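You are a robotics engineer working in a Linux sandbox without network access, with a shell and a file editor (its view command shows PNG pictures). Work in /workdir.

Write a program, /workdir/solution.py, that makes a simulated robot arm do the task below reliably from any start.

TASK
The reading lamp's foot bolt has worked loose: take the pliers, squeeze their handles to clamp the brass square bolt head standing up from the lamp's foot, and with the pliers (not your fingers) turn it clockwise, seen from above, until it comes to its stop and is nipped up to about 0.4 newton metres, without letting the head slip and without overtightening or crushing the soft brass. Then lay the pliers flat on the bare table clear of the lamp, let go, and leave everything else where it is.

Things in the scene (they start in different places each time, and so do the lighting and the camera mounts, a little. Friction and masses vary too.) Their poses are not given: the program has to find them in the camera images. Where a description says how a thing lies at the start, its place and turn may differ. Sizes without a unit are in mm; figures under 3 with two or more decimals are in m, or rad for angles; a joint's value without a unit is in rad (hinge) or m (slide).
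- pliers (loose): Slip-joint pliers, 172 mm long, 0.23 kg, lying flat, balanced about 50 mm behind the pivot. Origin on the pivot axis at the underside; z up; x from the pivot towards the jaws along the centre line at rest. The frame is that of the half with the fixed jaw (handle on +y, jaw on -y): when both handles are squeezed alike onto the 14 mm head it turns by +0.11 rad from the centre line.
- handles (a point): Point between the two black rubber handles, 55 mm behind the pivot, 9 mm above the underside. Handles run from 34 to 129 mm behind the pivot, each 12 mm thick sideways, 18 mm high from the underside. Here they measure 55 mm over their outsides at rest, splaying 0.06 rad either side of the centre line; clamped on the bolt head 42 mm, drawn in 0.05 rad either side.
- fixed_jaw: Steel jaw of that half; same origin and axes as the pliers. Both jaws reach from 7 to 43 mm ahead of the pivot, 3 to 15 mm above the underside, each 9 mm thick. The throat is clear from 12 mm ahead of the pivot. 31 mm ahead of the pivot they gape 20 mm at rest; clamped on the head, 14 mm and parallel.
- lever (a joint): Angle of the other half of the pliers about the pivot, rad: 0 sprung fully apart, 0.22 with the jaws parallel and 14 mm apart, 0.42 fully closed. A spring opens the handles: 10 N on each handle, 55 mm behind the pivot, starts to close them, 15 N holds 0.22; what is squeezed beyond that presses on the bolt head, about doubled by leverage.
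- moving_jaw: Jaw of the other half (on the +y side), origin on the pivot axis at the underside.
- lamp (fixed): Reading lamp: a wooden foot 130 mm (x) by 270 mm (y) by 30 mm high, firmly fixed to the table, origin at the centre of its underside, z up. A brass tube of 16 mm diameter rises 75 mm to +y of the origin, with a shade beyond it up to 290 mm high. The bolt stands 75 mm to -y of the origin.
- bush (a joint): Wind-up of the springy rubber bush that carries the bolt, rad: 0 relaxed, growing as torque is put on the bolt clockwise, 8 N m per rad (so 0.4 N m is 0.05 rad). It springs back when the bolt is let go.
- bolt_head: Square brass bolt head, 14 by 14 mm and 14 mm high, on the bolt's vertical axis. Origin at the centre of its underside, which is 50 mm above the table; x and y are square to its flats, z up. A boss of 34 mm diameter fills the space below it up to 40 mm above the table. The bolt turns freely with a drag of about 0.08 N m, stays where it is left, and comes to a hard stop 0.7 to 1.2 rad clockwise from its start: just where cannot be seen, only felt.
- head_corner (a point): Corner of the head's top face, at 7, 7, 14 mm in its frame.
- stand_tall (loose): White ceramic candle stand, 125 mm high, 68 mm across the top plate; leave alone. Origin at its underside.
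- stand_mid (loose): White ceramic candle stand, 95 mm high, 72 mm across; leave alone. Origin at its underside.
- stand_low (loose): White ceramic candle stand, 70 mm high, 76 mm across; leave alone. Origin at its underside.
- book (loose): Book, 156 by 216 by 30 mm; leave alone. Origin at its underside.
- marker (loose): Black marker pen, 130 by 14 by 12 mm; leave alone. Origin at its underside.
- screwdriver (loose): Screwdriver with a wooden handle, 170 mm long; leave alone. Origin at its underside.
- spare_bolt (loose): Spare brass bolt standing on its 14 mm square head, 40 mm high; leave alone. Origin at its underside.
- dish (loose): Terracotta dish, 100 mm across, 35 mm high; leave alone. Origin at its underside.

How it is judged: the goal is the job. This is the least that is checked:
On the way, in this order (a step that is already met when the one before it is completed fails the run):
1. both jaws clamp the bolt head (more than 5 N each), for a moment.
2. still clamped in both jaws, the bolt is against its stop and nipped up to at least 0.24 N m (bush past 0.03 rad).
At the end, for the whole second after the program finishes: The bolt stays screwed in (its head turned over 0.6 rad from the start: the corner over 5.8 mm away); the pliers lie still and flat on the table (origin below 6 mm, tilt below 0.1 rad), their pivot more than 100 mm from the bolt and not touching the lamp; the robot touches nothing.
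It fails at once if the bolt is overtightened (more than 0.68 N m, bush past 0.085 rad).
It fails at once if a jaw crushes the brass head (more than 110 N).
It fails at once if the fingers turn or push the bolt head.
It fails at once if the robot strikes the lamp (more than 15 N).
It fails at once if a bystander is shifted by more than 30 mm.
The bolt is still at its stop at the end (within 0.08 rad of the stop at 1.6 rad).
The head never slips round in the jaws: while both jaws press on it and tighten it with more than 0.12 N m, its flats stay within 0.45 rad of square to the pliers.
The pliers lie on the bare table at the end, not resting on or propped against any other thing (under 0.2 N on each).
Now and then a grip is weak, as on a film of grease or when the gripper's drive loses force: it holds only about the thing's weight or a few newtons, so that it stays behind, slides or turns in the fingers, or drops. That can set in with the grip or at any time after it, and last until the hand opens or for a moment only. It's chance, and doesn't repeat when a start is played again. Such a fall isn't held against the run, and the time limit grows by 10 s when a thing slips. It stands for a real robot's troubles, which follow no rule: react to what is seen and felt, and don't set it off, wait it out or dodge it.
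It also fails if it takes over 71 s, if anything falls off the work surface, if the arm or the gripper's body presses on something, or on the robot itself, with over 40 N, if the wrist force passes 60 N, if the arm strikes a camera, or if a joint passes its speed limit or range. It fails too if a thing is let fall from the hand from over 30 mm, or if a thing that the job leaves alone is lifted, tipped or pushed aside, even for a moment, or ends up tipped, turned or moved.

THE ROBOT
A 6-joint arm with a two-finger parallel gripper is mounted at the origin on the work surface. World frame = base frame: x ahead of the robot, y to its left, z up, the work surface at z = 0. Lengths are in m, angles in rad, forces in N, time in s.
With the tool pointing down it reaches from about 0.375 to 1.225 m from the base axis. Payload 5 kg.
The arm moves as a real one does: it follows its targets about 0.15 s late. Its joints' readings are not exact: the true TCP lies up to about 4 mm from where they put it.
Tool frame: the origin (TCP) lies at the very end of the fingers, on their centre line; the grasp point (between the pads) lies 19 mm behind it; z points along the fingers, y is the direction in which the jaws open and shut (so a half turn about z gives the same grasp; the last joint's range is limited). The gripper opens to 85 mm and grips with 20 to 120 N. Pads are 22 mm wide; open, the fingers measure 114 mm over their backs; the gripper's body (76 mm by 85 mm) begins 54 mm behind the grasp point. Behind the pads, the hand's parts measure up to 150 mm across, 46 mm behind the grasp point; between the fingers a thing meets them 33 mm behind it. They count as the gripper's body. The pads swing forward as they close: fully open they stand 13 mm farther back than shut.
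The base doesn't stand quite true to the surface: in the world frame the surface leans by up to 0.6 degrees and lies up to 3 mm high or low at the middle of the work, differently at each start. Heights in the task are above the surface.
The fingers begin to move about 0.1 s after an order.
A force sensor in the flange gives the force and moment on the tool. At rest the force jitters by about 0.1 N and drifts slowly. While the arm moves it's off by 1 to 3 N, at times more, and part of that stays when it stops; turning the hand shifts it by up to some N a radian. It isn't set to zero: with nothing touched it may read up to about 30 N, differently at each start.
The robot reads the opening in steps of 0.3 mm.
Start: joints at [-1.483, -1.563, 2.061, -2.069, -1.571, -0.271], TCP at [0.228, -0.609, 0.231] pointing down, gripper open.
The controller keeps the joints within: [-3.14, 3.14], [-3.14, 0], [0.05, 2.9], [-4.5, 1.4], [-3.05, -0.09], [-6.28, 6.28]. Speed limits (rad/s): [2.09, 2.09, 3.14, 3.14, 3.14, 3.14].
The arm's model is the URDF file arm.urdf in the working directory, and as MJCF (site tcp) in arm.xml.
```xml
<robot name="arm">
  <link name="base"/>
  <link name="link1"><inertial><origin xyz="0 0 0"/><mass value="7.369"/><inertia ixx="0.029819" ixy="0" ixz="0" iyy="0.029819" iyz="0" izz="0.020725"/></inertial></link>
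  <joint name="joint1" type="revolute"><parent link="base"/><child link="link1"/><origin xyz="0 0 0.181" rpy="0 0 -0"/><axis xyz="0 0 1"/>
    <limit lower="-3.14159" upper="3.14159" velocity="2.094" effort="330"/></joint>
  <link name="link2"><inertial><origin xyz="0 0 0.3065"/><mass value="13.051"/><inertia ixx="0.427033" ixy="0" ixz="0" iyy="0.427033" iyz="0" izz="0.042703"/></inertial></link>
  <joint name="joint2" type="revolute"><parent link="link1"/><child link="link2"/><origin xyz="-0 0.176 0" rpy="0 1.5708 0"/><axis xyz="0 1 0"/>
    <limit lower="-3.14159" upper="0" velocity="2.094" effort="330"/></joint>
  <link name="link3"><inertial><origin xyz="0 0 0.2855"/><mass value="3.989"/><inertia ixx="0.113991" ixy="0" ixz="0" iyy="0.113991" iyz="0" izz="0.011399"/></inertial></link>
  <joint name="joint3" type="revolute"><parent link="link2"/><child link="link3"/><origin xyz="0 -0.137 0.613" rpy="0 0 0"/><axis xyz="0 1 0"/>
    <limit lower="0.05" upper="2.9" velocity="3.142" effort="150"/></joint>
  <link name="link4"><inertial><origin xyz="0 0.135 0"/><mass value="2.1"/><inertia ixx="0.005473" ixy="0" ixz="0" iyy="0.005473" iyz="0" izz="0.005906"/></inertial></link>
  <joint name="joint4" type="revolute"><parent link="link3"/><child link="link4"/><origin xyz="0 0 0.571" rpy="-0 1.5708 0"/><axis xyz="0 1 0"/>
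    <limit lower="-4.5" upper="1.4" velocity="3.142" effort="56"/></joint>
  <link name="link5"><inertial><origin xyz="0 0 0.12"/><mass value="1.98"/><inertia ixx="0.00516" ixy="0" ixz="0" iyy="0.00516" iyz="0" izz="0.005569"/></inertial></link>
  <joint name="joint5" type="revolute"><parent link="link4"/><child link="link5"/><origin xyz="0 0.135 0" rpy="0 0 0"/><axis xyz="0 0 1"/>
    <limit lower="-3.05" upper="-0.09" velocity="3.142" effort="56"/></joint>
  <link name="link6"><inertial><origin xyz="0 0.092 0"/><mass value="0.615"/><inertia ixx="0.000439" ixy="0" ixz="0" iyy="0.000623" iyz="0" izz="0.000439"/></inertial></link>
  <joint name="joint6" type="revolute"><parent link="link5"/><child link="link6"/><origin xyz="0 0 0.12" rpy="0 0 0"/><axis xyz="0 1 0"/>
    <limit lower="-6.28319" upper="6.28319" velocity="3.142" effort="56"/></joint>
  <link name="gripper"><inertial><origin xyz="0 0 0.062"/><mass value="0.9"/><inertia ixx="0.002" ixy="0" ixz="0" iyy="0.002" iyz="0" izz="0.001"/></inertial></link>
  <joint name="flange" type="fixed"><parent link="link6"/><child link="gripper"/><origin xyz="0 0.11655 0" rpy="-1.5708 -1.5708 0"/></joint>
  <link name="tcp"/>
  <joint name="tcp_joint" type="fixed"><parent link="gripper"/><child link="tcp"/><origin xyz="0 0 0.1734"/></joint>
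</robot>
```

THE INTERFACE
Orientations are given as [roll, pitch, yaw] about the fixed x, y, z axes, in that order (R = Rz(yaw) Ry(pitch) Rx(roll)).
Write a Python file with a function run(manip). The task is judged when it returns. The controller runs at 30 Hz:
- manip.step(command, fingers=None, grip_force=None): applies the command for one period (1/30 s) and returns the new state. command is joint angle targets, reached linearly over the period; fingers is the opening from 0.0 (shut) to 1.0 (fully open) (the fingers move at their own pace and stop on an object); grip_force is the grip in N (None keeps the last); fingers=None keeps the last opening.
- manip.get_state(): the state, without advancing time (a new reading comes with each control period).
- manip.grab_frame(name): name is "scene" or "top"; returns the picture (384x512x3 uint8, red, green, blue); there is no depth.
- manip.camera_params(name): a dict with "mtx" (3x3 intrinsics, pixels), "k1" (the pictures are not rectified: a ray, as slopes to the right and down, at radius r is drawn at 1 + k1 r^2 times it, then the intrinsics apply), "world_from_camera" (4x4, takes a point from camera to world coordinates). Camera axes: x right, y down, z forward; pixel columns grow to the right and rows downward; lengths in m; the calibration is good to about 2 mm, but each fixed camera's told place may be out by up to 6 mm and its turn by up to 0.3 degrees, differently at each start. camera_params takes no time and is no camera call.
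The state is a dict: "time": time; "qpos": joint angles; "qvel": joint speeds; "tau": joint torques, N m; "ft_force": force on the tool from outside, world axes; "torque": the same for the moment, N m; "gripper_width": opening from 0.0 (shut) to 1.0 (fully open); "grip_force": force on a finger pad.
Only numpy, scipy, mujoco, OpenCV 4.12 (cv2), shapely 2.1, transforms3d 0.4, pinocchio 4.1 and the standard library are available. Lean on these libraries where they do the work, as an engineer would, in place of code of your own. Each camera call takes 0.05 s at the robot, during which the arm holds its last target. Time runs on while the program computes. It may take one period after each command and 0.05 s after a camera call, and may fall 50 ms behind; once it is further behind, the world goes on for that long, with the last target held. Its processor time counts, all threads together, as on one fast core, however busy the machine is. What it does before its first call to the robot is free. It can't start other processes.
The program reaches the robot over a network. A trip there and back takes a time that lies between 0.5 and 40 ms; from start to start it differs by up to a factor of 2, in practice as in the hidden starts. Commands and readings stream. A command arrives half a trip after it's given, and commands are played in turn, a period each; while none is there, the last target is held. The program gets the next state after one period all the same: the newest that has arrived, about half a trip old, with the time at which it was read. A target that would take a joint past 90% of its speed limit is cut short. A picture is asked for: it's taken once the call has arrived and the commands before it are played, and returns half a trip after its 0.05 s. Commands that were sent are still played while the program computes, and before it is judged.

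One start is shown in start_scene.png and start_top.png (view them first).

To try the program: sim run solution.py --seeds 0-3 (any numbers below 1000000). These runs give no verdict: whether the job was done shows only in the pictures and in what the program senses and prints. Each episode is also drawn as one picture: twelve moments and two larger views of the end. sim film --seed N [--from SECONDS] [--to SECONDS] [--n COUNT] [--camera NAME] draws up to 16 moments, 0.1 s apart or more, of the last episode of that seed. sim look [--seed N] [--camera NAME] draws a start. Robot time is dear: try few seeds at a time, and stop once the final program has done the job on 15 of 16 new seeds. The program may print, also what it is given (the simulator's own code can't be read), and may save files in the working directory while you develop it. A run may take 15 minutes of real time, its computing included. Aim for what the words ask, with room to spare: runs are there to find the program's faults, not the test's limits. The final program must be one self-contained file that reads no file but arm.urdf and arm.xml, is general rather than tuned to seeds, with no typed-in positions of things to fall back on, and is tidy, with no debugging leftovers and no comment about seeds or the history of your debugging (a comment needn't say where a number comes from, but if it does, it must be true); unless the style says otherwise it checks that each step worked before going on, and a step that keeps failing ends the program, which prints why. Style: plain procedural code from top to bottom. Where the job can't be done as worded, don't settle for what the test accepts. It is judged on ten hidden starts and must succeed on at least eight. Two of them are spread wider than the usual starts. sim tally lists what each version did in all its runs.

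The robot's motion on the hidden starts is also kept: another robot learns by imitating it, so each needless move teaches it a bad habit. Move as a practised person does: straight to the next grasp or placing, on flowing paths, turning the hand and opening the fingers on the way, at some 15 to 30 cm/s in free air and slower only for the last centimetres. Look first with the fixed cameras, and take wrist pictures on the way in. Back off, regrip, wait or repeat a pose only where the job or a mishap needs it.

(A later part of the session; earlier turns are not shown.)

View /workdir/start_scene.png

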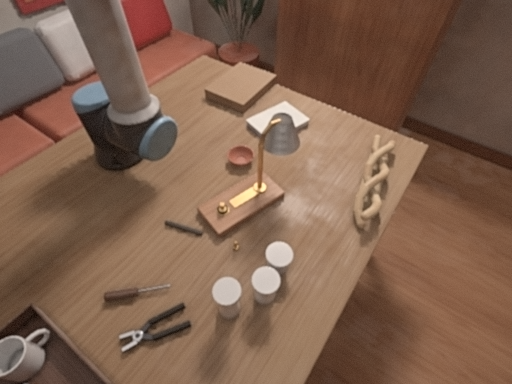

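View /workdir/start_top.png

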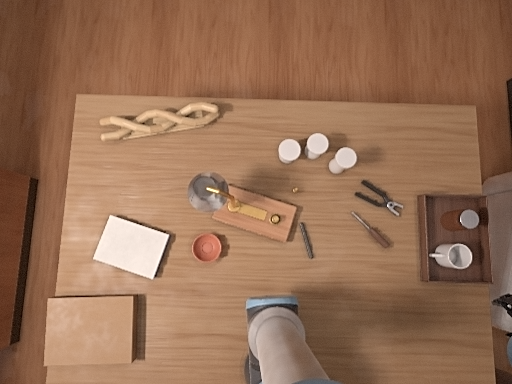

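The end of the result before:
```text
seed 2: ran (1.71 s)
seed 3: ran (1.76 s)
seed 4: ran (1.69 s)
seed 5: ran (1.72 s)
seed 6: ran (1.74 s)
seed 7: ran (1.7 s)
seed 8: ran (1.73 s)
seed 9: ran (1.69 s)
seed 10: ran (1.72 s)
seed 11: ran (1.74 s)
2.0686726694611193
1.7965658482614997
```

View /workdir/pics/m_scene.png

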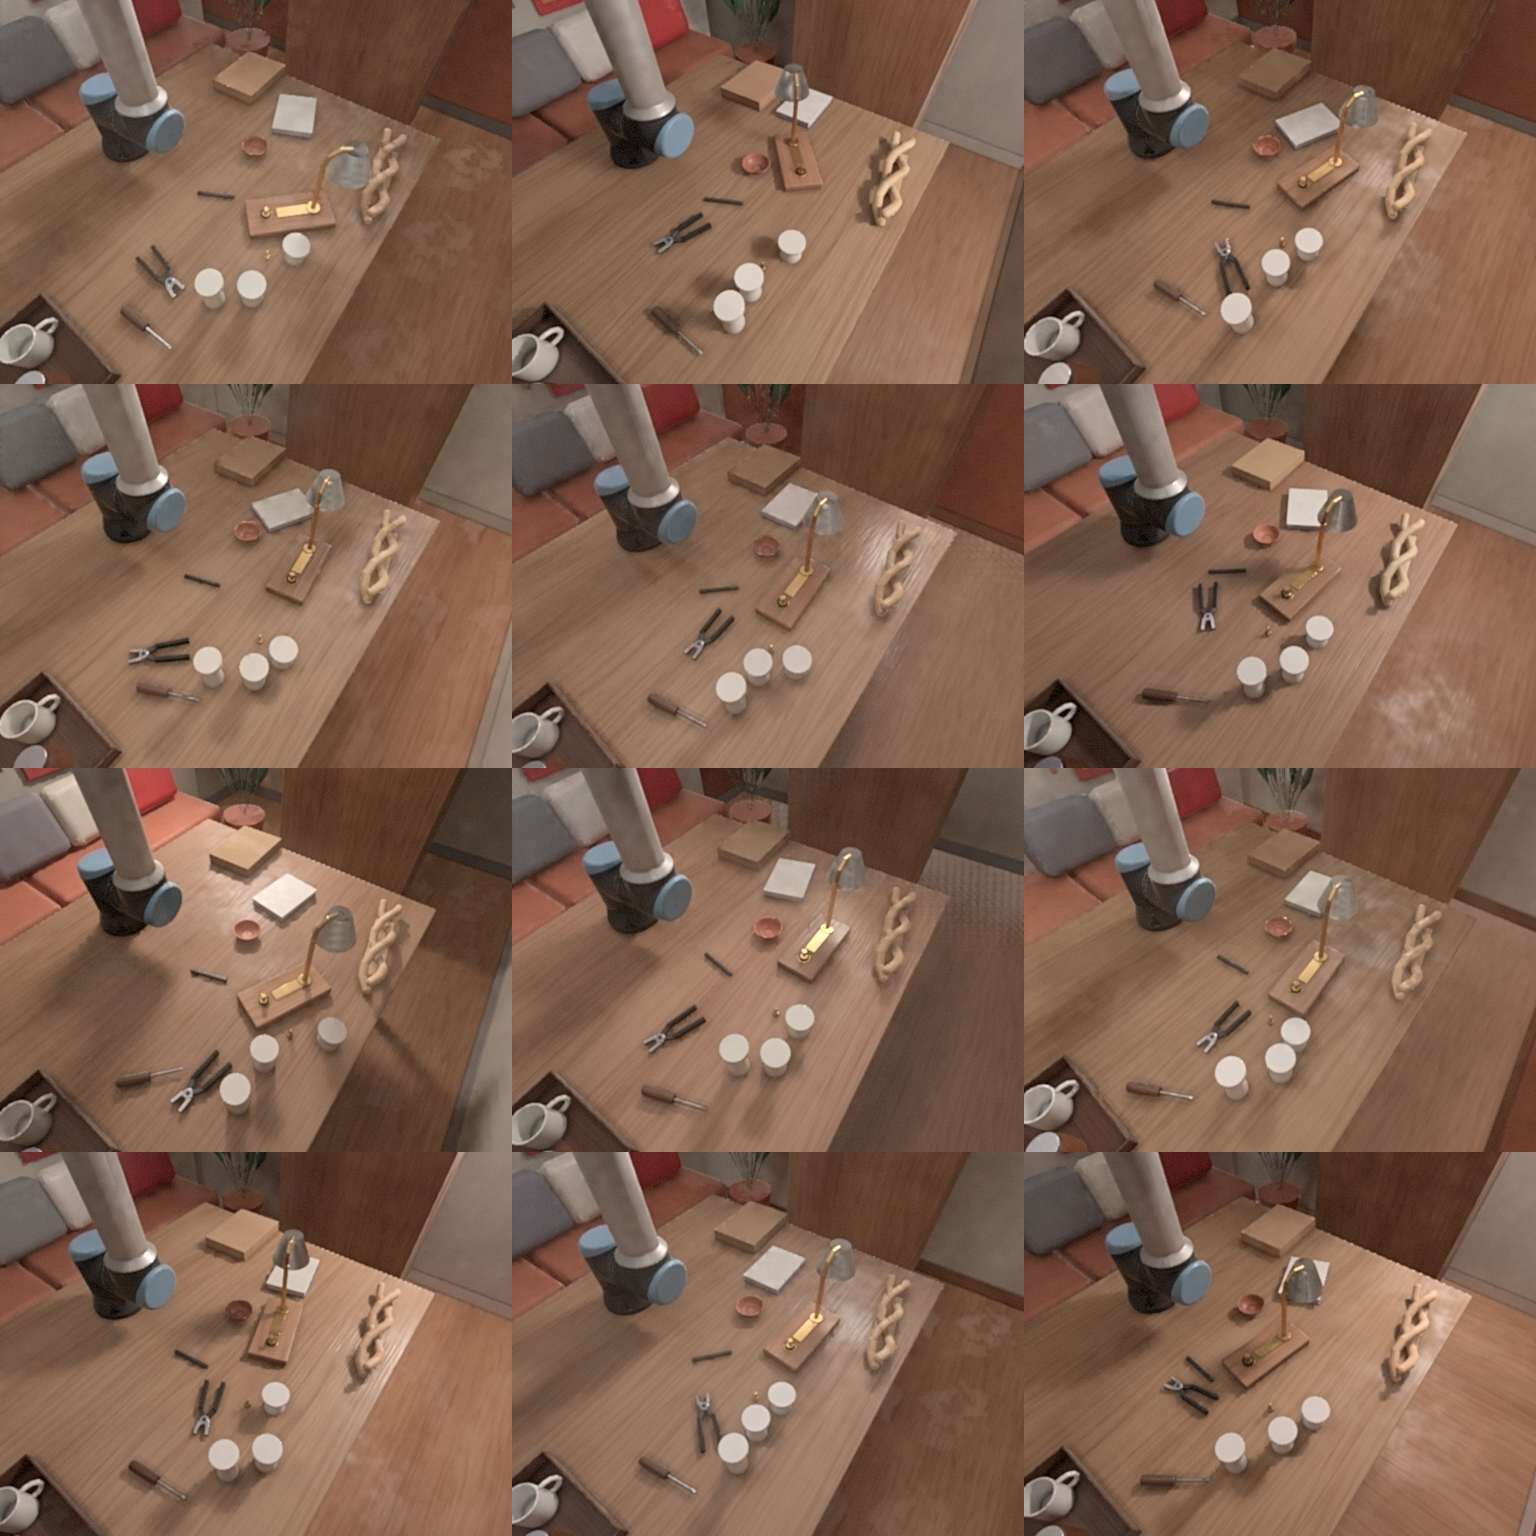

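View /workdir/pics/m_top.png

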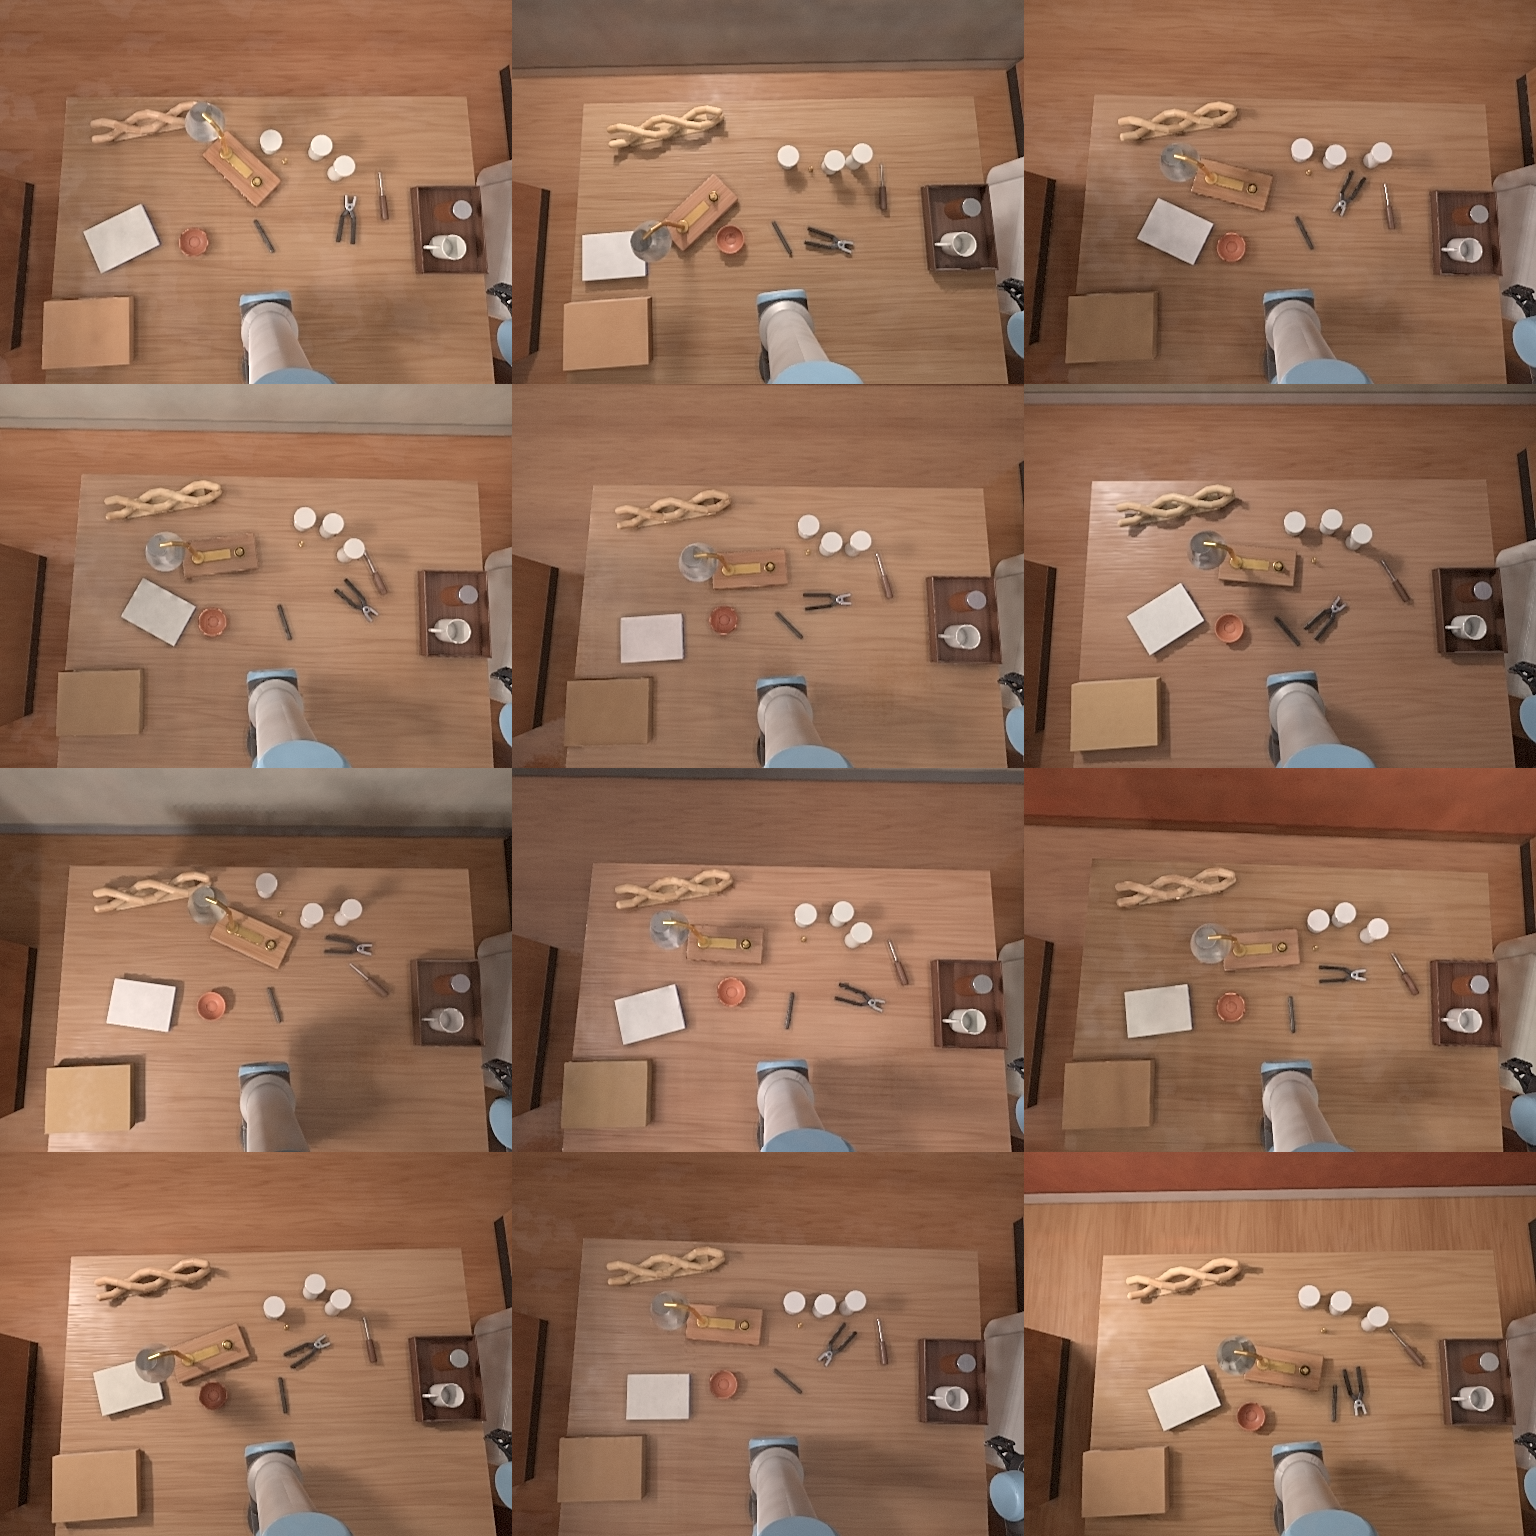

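```bash
cd /workdir; cat > u.py <<'E'
import pickle,numpy as np,cv2
def load(s): return pickle.load(open(f'data/s{s}.pkl','rb'))
def proj(c,P):
    T=c['world_from_camera'];p=(P-T[:3,3])@T[:3,:3];r=p[...,:2]/p[...,2:]
    r=r*(1+c['k1']*(r**2).sum(-1,keepdims=True));K=c['mtx']
    return r*[K[0,0],K[1,1]]+K[:2,2]
def back(c,uv,z):
    T=c['world_from_camera'];K=c['mtx'];r=(np.array(uv,float)-K[:2,2])/K[0,0]
    d=T[:3,:3]@np.r_[r,1];return T[:3,3]+d*(z-T[2,3])/d[2]
def rect(c,im,ctr,z,half,res,yaw=0,interp=cv2.INTER_CUBIC):
    hx,hy=(half,half) if np.isscalar(half) else half
    X,Y=np.meshgrid(np.arange(-hx,hx,res)+res/2,-(np.arange(-hy,hy,res)+res/2))
    cs,sn=np.cos(yaw),np.sin(yaw)
    P=np.stack([ctr[0]+cs*X-sn*Y,ctr[1]+sn*X+cs*Y,X*0+z],-1)
    uv=proj(c,P).astype(np.float32)
    return cv2.remap(im,uv[...,0],uv[...,1],interp)
def mean(d,n): return np.mean(d[n],0).astype(np.float32)
B=[(257,181),(716,196),(1252,188),(239,552),(769,567),(1278,566),(271,945),(745,944),(1280,947),(228,1349),(744,1325),(1307,1369)]
B=[(u%512,v%384) for u,v in B]
E
cat > z.py <<'E'
from u import *
rows=[]
for s in range(12):
    d=load(s);p=back(d['top_p'],B[s],.055)
    t=[]
    for n in('top','scene'):
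        uv=proj(d[n+'_p'],p).round().astype(int)
        t.append(cv2.resize(mean(d,n)[uv[1]-12:uv[1]+12,uv[0]-12:uv[0]+12],None,fx=11,fy=11,interpolation=cv2.INTER_CUBIC))
    rows.append(np.hstack(t)); print(s,p)
cv2.imwrite('pics/z.png',np.vstack([np.hstack(rows[i*3:i*3+3]) for i in range(4)])[...,::-1])
E
python3 z.py
```

View /workdir/pics/z.png

```text
0 [0.6212489  0.04119813 0.055     ]
1 [0.56857714 0.24151536 0.055     ]
2 [0.59841948 0.14508605 0.055     ]
3 [0.64618905 0.13286477 0.055     ]
4 [0.61631892 0.06128006 0.055     ]
5 [0.6064028  0.05464753 0.055     ]
6 [ 0.63963035 -0.0085272   0.055     ]
7 [0.63235356 0.15093102 0.055     ]
8 [0.62619363 0.0397099  0.055     ]
9 [0.57470223 0.15081172 0.055     ]
10 [0.62544001 0.12792318 0.055     ]
11 [ 0.48824055 -0.02629238  0.055     ]
[ WARN:0@0.088] global loadsave.cpp:1063 imwrite_ Unsupported depth image for selected encoder is fallbacked to CV_8U.
```

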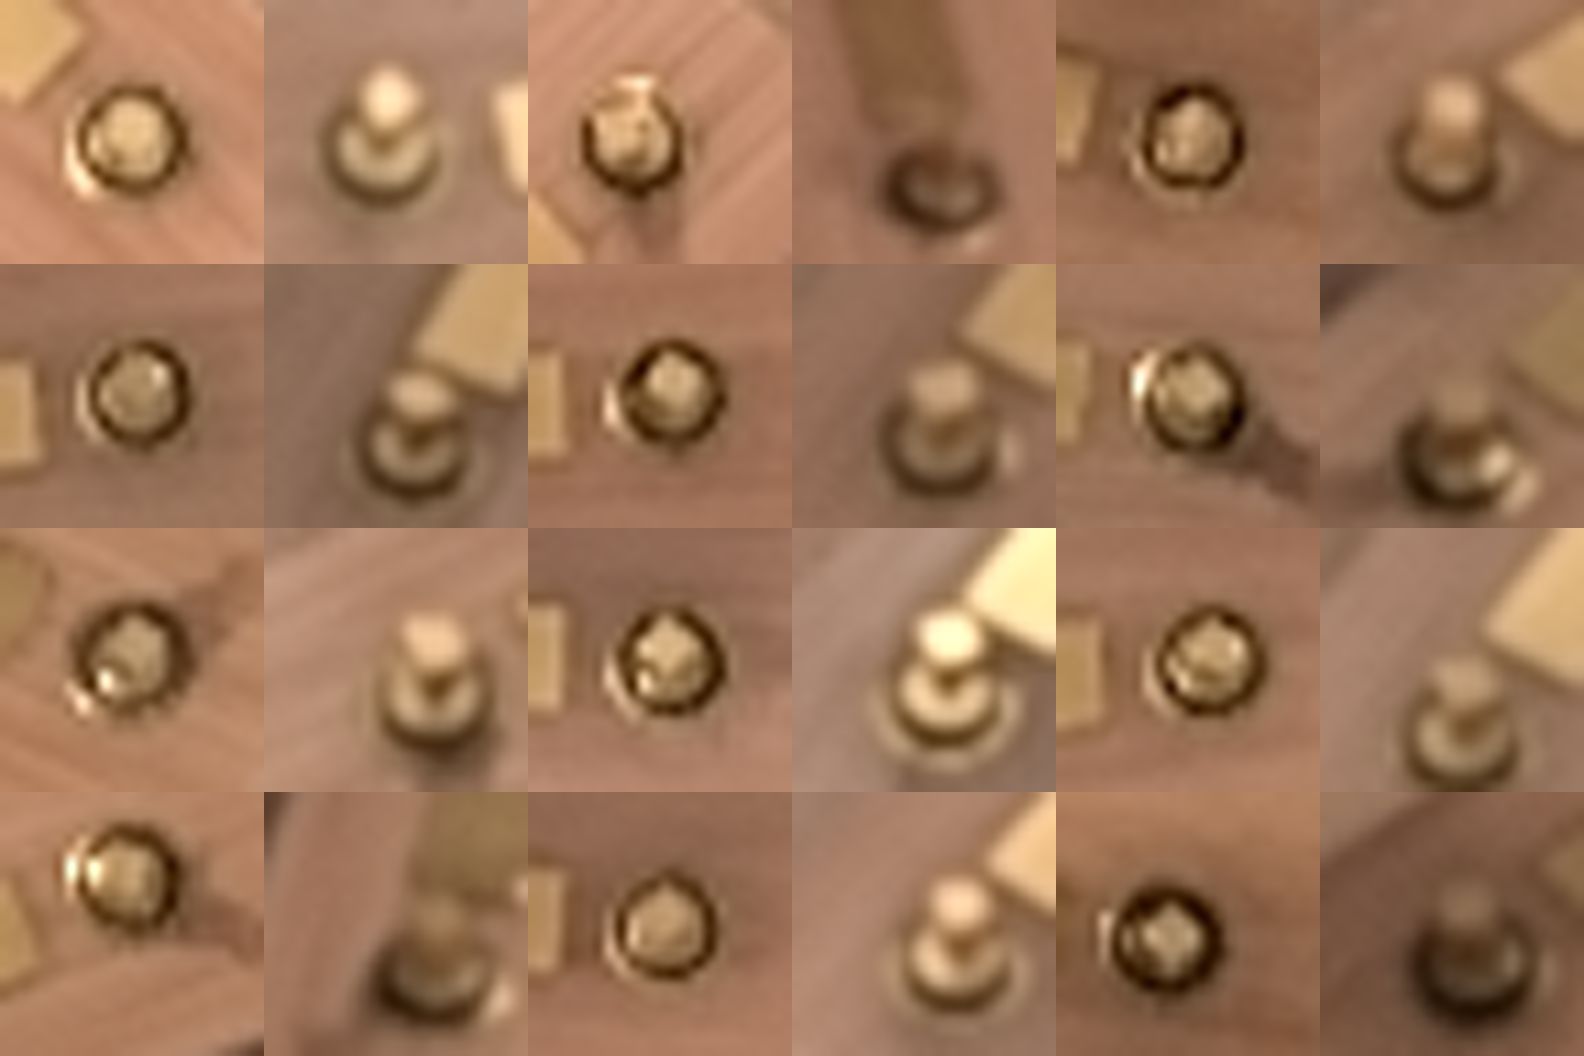

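```bash
cd /workdir; cat > z.py <<'E'
from u import *
PL=[(347,220),(828,241),(1350,193),(356,600),(827,601),(1326,620),(349,946),(860,997),(1342,974),(307,1353),(837,1343),(1355,1391)]
rows=[];r2=[]
for s in range(12):
    d=load(s);p=back(d['top_p'],(PL[s][0]%512,PL[s][1]%384),.015)
    rows.append(np.hstack([rect(d[n+'_p'],mean(d,n),p,.015,.104,.0008)[:260,:260] for n in('top','scene')]))
    p=back(d['top_p'],B[s],.04);t=[]
    for n in('top','scene'):
        im=np.log(rect(d[n+'_p'],mean(d,n),p+[0,.06,0],.03,.195,.0015)[:260,:260].clip(5))
        y=im[...,1]-.6*im[...,0]-.4*im[...,2]
        t.append(128+(y-np.median(y))*800)
    r2.append(np.hstack(t))
cv2.imwrite('pics/z.png',np.vstack([np.hstack(rows[i*3:i*3+3]) for i in range(4)])[...,::-1].clip(0,255).astype('u1'))
cv2.imwrite('pics/z2.png',np.vstack([np.hstack(r2[i*3:i*3+3]) for i in range(4)]).clip(0,255).astype('u1'))
E
python3 z.py
```

View /workdir/pics/z.png

View /workdir/pics/z2.png

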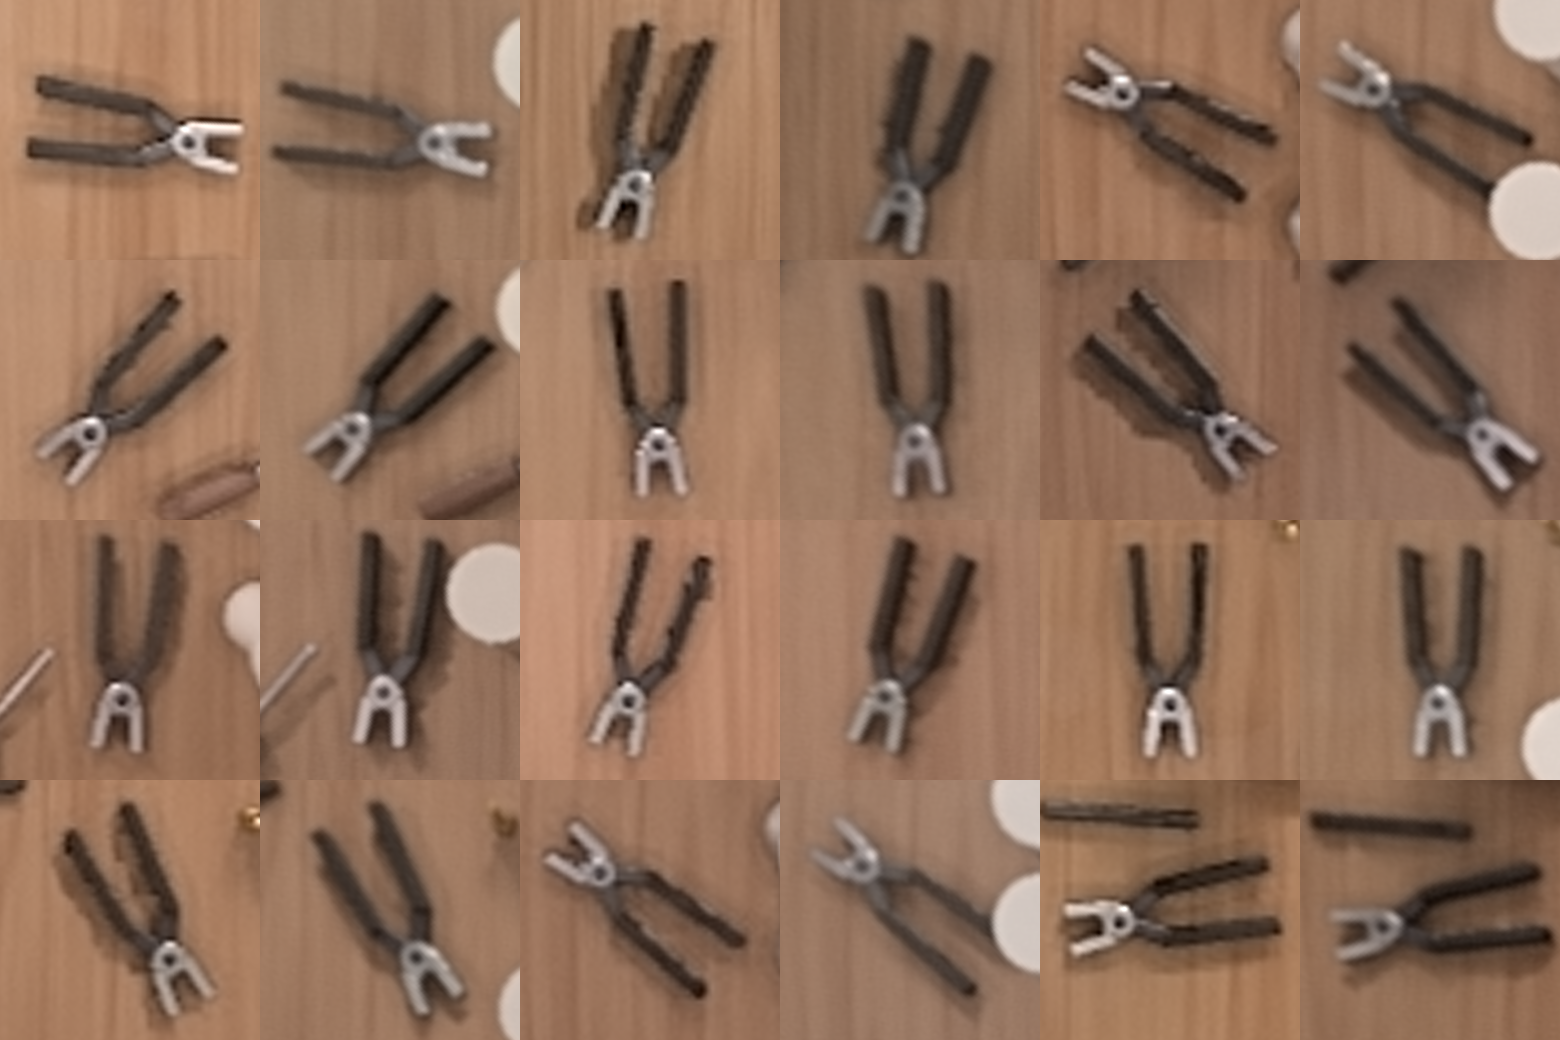

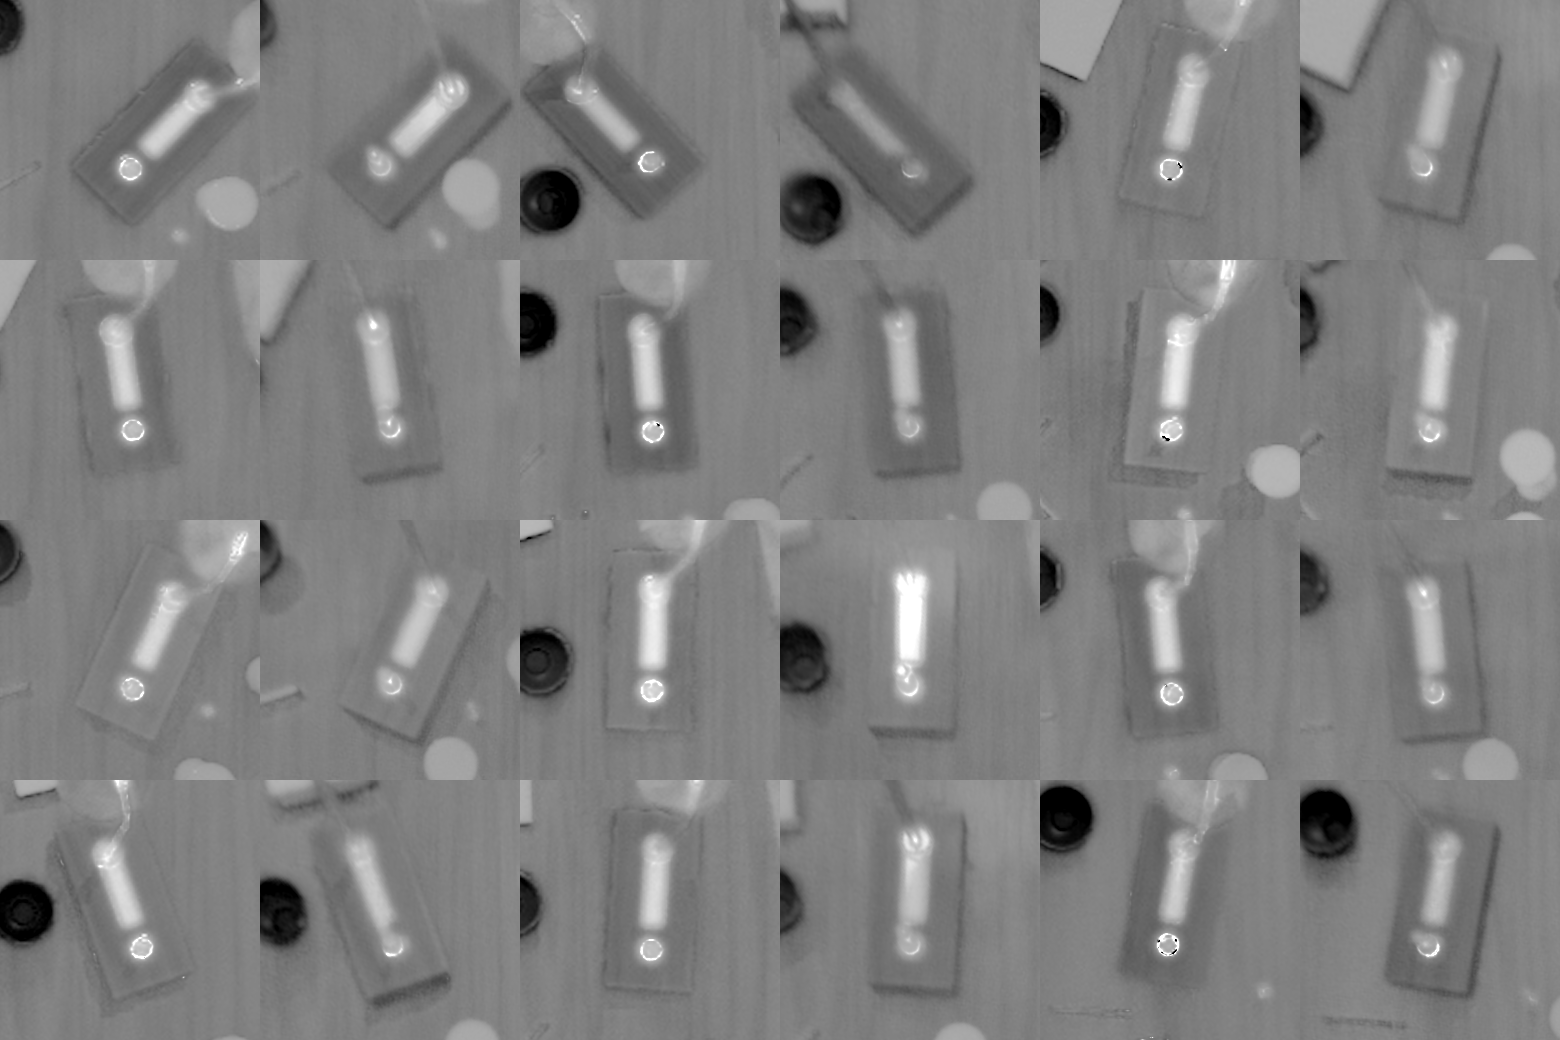

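```bash
cd /workdir; cat > v0.py <<'E'
from u import *
import time
def pose(p,yaw):
    T=np.eye(4);c,s=np.cos(yaw),np.sin(yaw);T[:2,:2]=[[c,-s],[s,c]];T[:3,3]=p;return T
def bar(a,b,w):
    a,b=np.array(a,float),np.array(b,float);d=(b-a)/np.linalg.norm(b-a);n=np.array([-d[1],d[0]])*w/2
    return np.array([a+n,b+n,b-n,a-n])
def disc(c,r):
    t=np.arange(20)*np.pi/10;return np.c_[np.cos(t),np.sin(t)]*r+c
def tmpl(shapes,yaw,res,half):
    n=int(half/res);S=4;im=np.zeros((2*n*S,2*n*S),np.float32);R=pose([0,0,0],yaw)[:2,:2]
    for p,v in shapes:
        q=(p@R.T)*.001/res*[1,-1]*S+n*S-.5;cv2.fillConvexPoly(im,(q*16).round().astype(np.int32),v,shift=4)
    return cv2.GaussianBlur(cv2.resize(im,(2*n,2*n),interpolation=cv2.INTER_AREA),(0,0),.002/res)
PS=[(bar((-34,s*20.2),(-129,s*26),12),-1) for s in(1,-1)]+[(bar((-34,s*20.2),(-6,s*3),10),-.7) for s in(1,-1)]+[(bar((6,s*11.8),(41.5,s*15.8),9),1) for s in(1,-1)]+[(disc((0,0),12),1),(disc((0,0),5),-.5)]
LS=[(disc((0,0),18),1),(bar((0,33),(0,135),32),1),(disc((0,150),20),1)]
def yel(im):
    im=np.log(cv2.GaussianBlur(im,(0,0),.8).clip(5));return im[...,1]-.6*im[...,0]-.4*im[...,2]
def lum(im): return im[...,1:].mean(-1)
def find(c,f,shapes,z,half):
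    res=.004;g=rect(c,f,(.55,-.05),z,(.48,.64),res);best=(-9,)
    for yaw in np.arange(0,6.28,.1):
        t=tmpl(shapes,yaw,res,half);r=cv2.matchTemplate(g,t,cv2.TM_CCOEFF_NORMED,mask=cv2.dilate((abs(t)>.1).astype('u1'),np.ones((7,7))));r[~np.isfinite(r)]=0;_,m,_,l=cv2.minMaxLoc(r)
        if m>best[0]:best=(m,.07+(l[0]+len(t)/2)*res,.59-(l[1]+len(t)/2)*res,yaw)
    return best
from scipy.optimize import minimize
def refine(c,f,shapes,z,half,x):
    t=tmpl(shapes,0,.002,half);m=cv2.dilate((abs(t)>.1).astype('u1'),np.ones((9,9)))>0;n=len(t)
    def cost(x): return -np.corrcoef(rect(c,f,x[:2],z,n*.001,.002,x[2])[:n,:n][m],t[m])[0,1]
    r=minimize(cost,x,method='Nelder-Mead',options=dict(initial_simplex=np.vstack([x,x+np.diag([.005,.005,.05])])));return r.x
if __name__=='__main__':
  A=[];L=[];out={}
  for s in range(12):
    d=load(s);c=d['top_p'];im=mean(d,'top')
    b=find(c,lum(im),PS,.014,.14);x=refine(c,lum(im),PS,.014,.14,np.array(b[1:]))
    b2=find(c,yel(im),LS,.031,.18);y=refine(c,yel(im),LS,.031,.18,np.array(b2[1:]))
    xs=refine(d['scene_p'],lum(mean(d,'scene')),PS,.014,.14,x);ys=refine(d['scene_p'],yel(mean(d,'scene')),LS,.031,.18,y)
    out[s]=dict(top=(x,y),scene=(xs,ys))
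    print(s,round(b[0],2),x.round(3),(xs-x).round(4),round(b2[0],2),y.round(3),(ys-y).round(4))
    A.append(rect(c,im,x[:2],.015,(.14,.05),.0002,x[2]));L.append(rect(c,im,pose([*y[:2],0],y[2])@[0,.05,0,1],.031,(.14,.075),.0002,y[2]+np.pi/2))
  pickle.dump(out,open('data/init.pk','wb'))
  cv2.imwrite('pics/z.png',np.vstack([np.mean(A,0),np.mean(L,0)])[...,::-1].clip(0,255).astype('u1'))
E
python3 v0.py
```

View /workdir/pics/z.png

```text
0 0.73 [ 0.534 -0.284  6.128] [-0.0112 -0.0005  0.0255] 0.93 [0.624 0.043 5.513] [-0.0112  0.0061  0.0062]
1 0.67 [ 0.393 -0.193  4.453] [ 0.0074 -0.0108 -0.0523] 0.92 [0.57  0.255 0.761] [ 0.0085 -0.0123 -0.0079]
2 0.77 [ 0.555 -0.181  2.628] [-0.0092  0.0056 -0.036 ] 0.9 [0.6   0.147 6.042] [-0.0092  0.0052  0.0123]
3 0.73 [ 0.457 -0.322  3.948] [ 0.0036  0.0028 -0.0616] 0.92 [0.652 0.133 0.164] [-0.0014  0.0019  0.0025]
4 0.83 [ 0.508 -0.191  4.792] [-0.0014  0.0021 -0.0409] 0.92 [0.622 0.059 0.091] [-0.0036  0.0061  0.0059]
5 0.74 [ 0.458 -0.144  5.515] [ 0.0014 -0.0034 -0.0087] 0.91 [0.61  0.055 6.174] [ 0.0003 -0.0024  0.0105]
6 0.74 [ 0.64  -0.332  4.591] [ 0.0021  0.0051 -0.0276] 0.92 [ 0.645 -0.007  5.868] [-0.0004  0.0063 -0.009 ]
7 0.83 [ 0.445 -0.296  4.412] [-0.001   0.0026 -0.0567] 0.91 [ 0.638  0.152 -0.026] [-0.0042  0.0087 -0.0006]
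8 0.82 [ 0.541 -0.23   4.724] [ 0.008   0.0008 -0.0444] 0.93 [0.63  0.034 0.103] [ 0.0059 -0.0011  0.0042]
9 0.77 [ 0.589 -0.172  5.205] [-0.0092  0.0016 -0.0112] 0.92 [0.594 0.156 0.352] [-0.0111  0.0016 -0.0063]
10 0.82 [ 0.534 -0.18   2.467] [ 0.0006  0.007  -0.058 ] 0.91 [0.629 0.128 6.22 ] [-0.      0.0108  0.0014]
11 0.78 [ 0.371 -0.208  3.315] [ 0.0051 -0.0046 -0.0379] 0.92 [ 0.486 -0.019  6.119] [ 0.0029 -0.0028 -0.0076]
```

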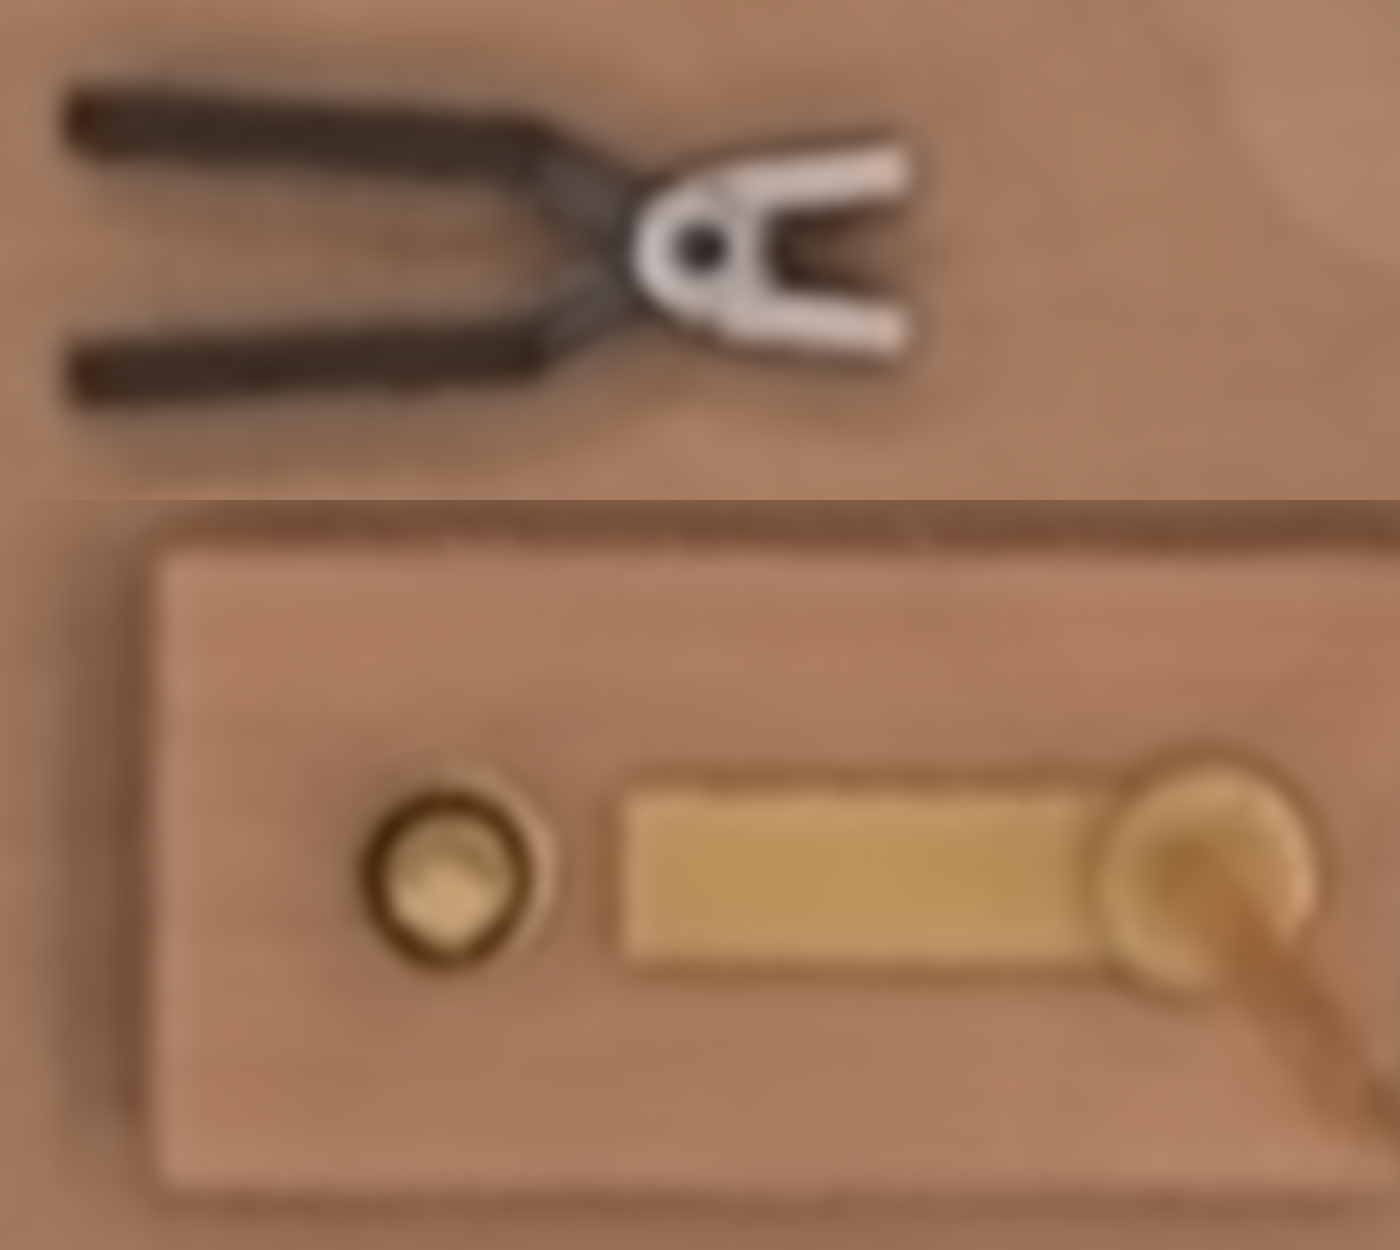

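```bash
cd /workdir; cat > v1.py <<'E'
from v0 import *
from scipy.optimize import least_squares
cv2.setNumThreads(1)
G=dict(rw=21.5,hw=32,rb=17,rc=13,hc=41,rs=5,p0=35,pw=36,hp=31,hub=13,hh=15,pin=5,ph=17,sw=11,sh=15,hw2=12,top=.45,scene=.85,shp=.0)
def pl_parts(lever=0):
    P=[]
    R={s:pose([0,0,0],s*lever/2)[:2,:2].T for s in(1,-1)}
    for s in(1,-1):P.append((bar((-35,s*20.3),(-6,s*3),G['sw'])@R[s],3,G['sh'],1,2))
    for s in(1,-1):P.append((bar((-34,s*20.2),(-128,s*25.9),G['hw2'])@R[s],1,17,3,3))
    J=[bar((7,-s*11.5),(43,-s*11.5),9)@pose([0,0,0],s*(lever/2-.11))[:2,:2].T for s in(1,-1)]+[disc((0,0),G['hub'])]
    for j in J:P.append((j,3,15,4,5))
    for j in J[:2]:P.append((j,15,15,4,4))
    P.append((J[2],15,G['hh'],4,5))
    P.append((disc((0,0),G['pin']),15,G['ph'],6,6))
    return P
def lamp_parts(h=-.65):
    P=[(bar((0,G['p0']),(0,135),G['pw']),30,G['hp'],1,1),(disc((0,0),G['rw']),30,G['hw'],2,2),(disc((0,0),G['rb']),G['hw'],40,3,4),(disc((0,0),G['rc']),40,G['hc'],5,6),(disc((0,0),G['rs']),G['hc'],50,6,6),(bar((-7,0),(7,0),14)@pose([0,0,0],h)[:2,:2].T,50,64,7,8)]
    return P
S=6
def render(c,parts,T,o,size,blur):
    lab=np.zeros((size[1]*S,size[0]*S),np.uint8)
    for p,z0,z1,mt,ms in parts:
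        n=len(p);P=np.c_[np.vstack([p,p]),np.repeat([z0,z1],n)]*.001
        q=(((proj(c,P@T[:3,:3].T+T[:3,3])-o+.5)*S-.5)*16).round().astype(np.int32)
        cv2.fillConvexPoly(lab,cv2.convexHull(q),ms,shift=4);cv2.fillConvexPoly(lab,q[n:],mt,shift=4)
    m=max(max(p[3:]) for p in parts)+1
    C=np.dstack([cv2.resize(cv2.compare(lab,k,cv2.CMP_EQ),tuple(size),interpolation=cv2.INTER_AREA) for k in range(m)]).astype(np.float32)/255
    C=cv2.GaussianBlur(C,(7,7),blur[0])
    return C+blur[1]*(C-cv2.GaussianBlur(C,(7,7),1.2))
def setup(c,im,parts,T,n,skip=None):
    P=np.vstack([np.c_[p[0],np.full(len(p[0]),p[2])] for p in parts])*.001
    uv=proj(c,P@T[:3,:3].T+T[:3,3]);o=uv.min(0).astype(int)-8;size=uv.max(0).astype(int)+9-o
    I=im[o[1]:o[1]+size[1],o[0]:o[0]+size[0]]
    m=cv2.dilate((render(c,parts,T,o,size,(.5,0))[...,0]<.5).astype('u1'),cv2.getStructuringElement(2,(7,7)))
    if skip is not None:
        cv2.circle(m,tuple((proj(c,(T@skip)[:3])-o).round().astype(int)),11,0,-1)
    m=m>0
    b=np.median(I[~m],0);b/=np.linalg.norm(b);W=np.eye(3)-.6*np.outer(b,b)
    return o,size,m,I[m]@W
def resid(c,su,parts,T,n):
    o,size,m,Y=su;A=render(c,parts,T,o,size,(G[n],G['shp'] if n=='top' else 0))[m].astype(float)
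    return Y-A@np.linalg.solve(A.T@A+1e-3*np.eye(A.shape[1]),A.T@Y)
def gn(f,x,st,it=6):
    x=np.array(x,float)
    for i in range(it):
        r=f(x);e=(r**2).sum(1);w=1/np.sqrt(1+e/(6*np.median(e)))[:,None]
        J=np.stack([((f(x+d)-f(x-d))*w).ravel()/2 for d in np.diag(st)],1)
        dx=-np.linalg.lstsq(J,(r*w).ravel(),rcond=None)[0];x+=np.clip(dx*1.2,-3,3)*st
        if abs(dx).max()<.05:break
    return x
if __name__=='__main__':
  init=pickle.load(open('data/init.pk','rb'));D=[load(s) for s in range(12)]
  for rep in range(3):
    items=[]
    for s,d in enumerate(D):
      hs=[]
      for n in('top','scene'):
        c=d[n+'_p'];im=mean(d,n);x,y=init[s][n]
        pp=pl_parts();su=setup(c,im,pp,pose([*x[:2],0],x[2]),n);x=gn(lambda x:resid(c,su,pp,pose([*x[:2],0],x[2]),n),x,[.001,.001,.012])
        items.append((c,su,None,pose([*x[:2],0],x[2]),n))
        lp=lamp_parts();su=setup(c,im,lp,pose([*y[:2],0],y[2]),n,[0,.145,.035,1]);y=gn(lambda x:resid(c,su,lp,pose([*x[:2],0],x[2]),n),y,[.001,.001,.012])
        H=np.arange(16)*-np.pi/32;e=np.array([(resid(c,su,lamp_parts(h),pose([*y[:2],0],y[2]),n)**2).sum() for h in H]);z=-(e*np.exp(4j*H)).mean();h=np.angle(z)/4%(np.pi/2)-np.pi/2;hs+=[round(h,2),round(abs(z))]
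        items.append((c,su,-.65,pose([*y[:2],0],y[2]),n));init[s][n]=x,y
      if rep==2:print(s,(init[s]['scene'][0]-init[s]['top'][0]).round(4),(init[s]['scene'][1]-init[s]['top'][1]).round(4),*hs)
    tot=lambda:sum(np.log((resid(c,su,pl_parts() if h is None else lamp_parts(h),T,n)**2).mean()) for c,su,h,T,n in items)
    best=tot();print(best)
    for k in G:
      st=.08 if k in('top','scene') else .2 if k=='shp' else .5
      for sg in(1,-1):
        while 1:
          G[k]+=sg*st;t=tot()
          if t<best-.02:best=t
          else:G[k]-=sg*st;break
    print(best,G)
  pickle.dump((init,G),open('data/init2.pk','wb'))
E
time OMP_NUM_THREADS=1 python3 v1.py
```

```text
176.0895047279002
172.39660542749868 {'rw': 21.5, 'hw': 32.0, 'rb': 17.0, 'rc': 13.0, 'hc': 41.0, 'rs': 5.0, 'p0': 37.0, 'pw': 33.5, 'hp': 31.0, 'hub': 13.5, 'hh': 13.5, 'pin': 5.0, 'ph': 19.0, 'sw': 16.0, 'sh': 15.5, 'hw2': 11.0, 'top': 0.53, 'scene': 0.85, 'shp': 0.2}
173.1731776640065
172.66904668927774 {'rw': 21.5, 'hw': 32.0, 'rb': 17.0, 'rc': 13.5, 'hc': 41.0, 'rs': 5.0, 'p0': 38.0, 'pw': 33.0, 'hp': 31.0, 'hub': 13.5, 'hh': 13.5, 'pin': 5.0, 'ph': 19.0, 'sw': 16.0, 'sh': 16.0, 'hw2': 11.0, 'top': 0.53, 'scene': 0.85, 'shp': 0.2}
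0 [-0.0097 -0.0013  0.0087] [-0.0116  0.0031  0.0242] -1.24 340 -0.97 849
1 [ 0.0075 -0.0104 -0.0108] [ 0.0061 -0.0147 -0.0041] -0.59 696 -0.33 212
2 [-0.0061  0.0027 -0.008 ] [-0.0091  0.0036  0.0302] -0.75 485 -0.79 110
3 [0.0044 0.0019 0.0008] [-0.0004  0.0012  0.0253] -0.63 357 -0.78 471
4 [-0.0006  0.0012  0.003 ] [-0.002   0.0051  0.0401] -0.6 882 -0.62 262
5 [ 0.0029 -0.0048 -0.0007] [ 0.0001 -0.004   0.013 ] -0.78 847 -1.49 399
6 [0.0033 0.0049 0.0033] [0.0003 0.0062 0.0567] -0.12 495 -0.17 1051
7 [-0.0002  0.0025 -0.0009] [-0.0021  0.0054  0.0356] -0.62 1739 -0.71 1128
8 [ 0.0085  0.0004 -0.0065] [ 0.0058 -0.0009  0.0177] -0.55 690 -0.57 700
9 [-0.0087  0.0011  0.0094] [-0.01   -0.0008  0.055 ] -0.82 302 -0.28 196
10 [ 0.0033  0.0046 -0.0114] [0.001  0.0066 0.029 ] -0.83 242 -0.58 995
11 [ 0.004  -0.0053 -0.0033] [ 0.0046 -0.0057 -0.2053] -0.66 1408 -0.73 217
172.8191251924163
172.74116289983547 {'rw': 21.5, 'hw': 32.0, 'rb': 16.5, 'rc': 13.5, 'hc': 41.0, 'rs': 5.0, 'p0': 38.0, 'pw': 33.0, 'hp': 31.5, 'hub': 13.5, 'hh': 13.5, 'pin': 5.0, 'ph': 19.0, 'sw': 16.0, 'sh': 16.0, 'hw2': 11.0, 'top': 0.53, 'scene': 0.85, 'shp': 0.2}

real	0m20.527s
user	0m20.447s
sys	0m0.060s
```

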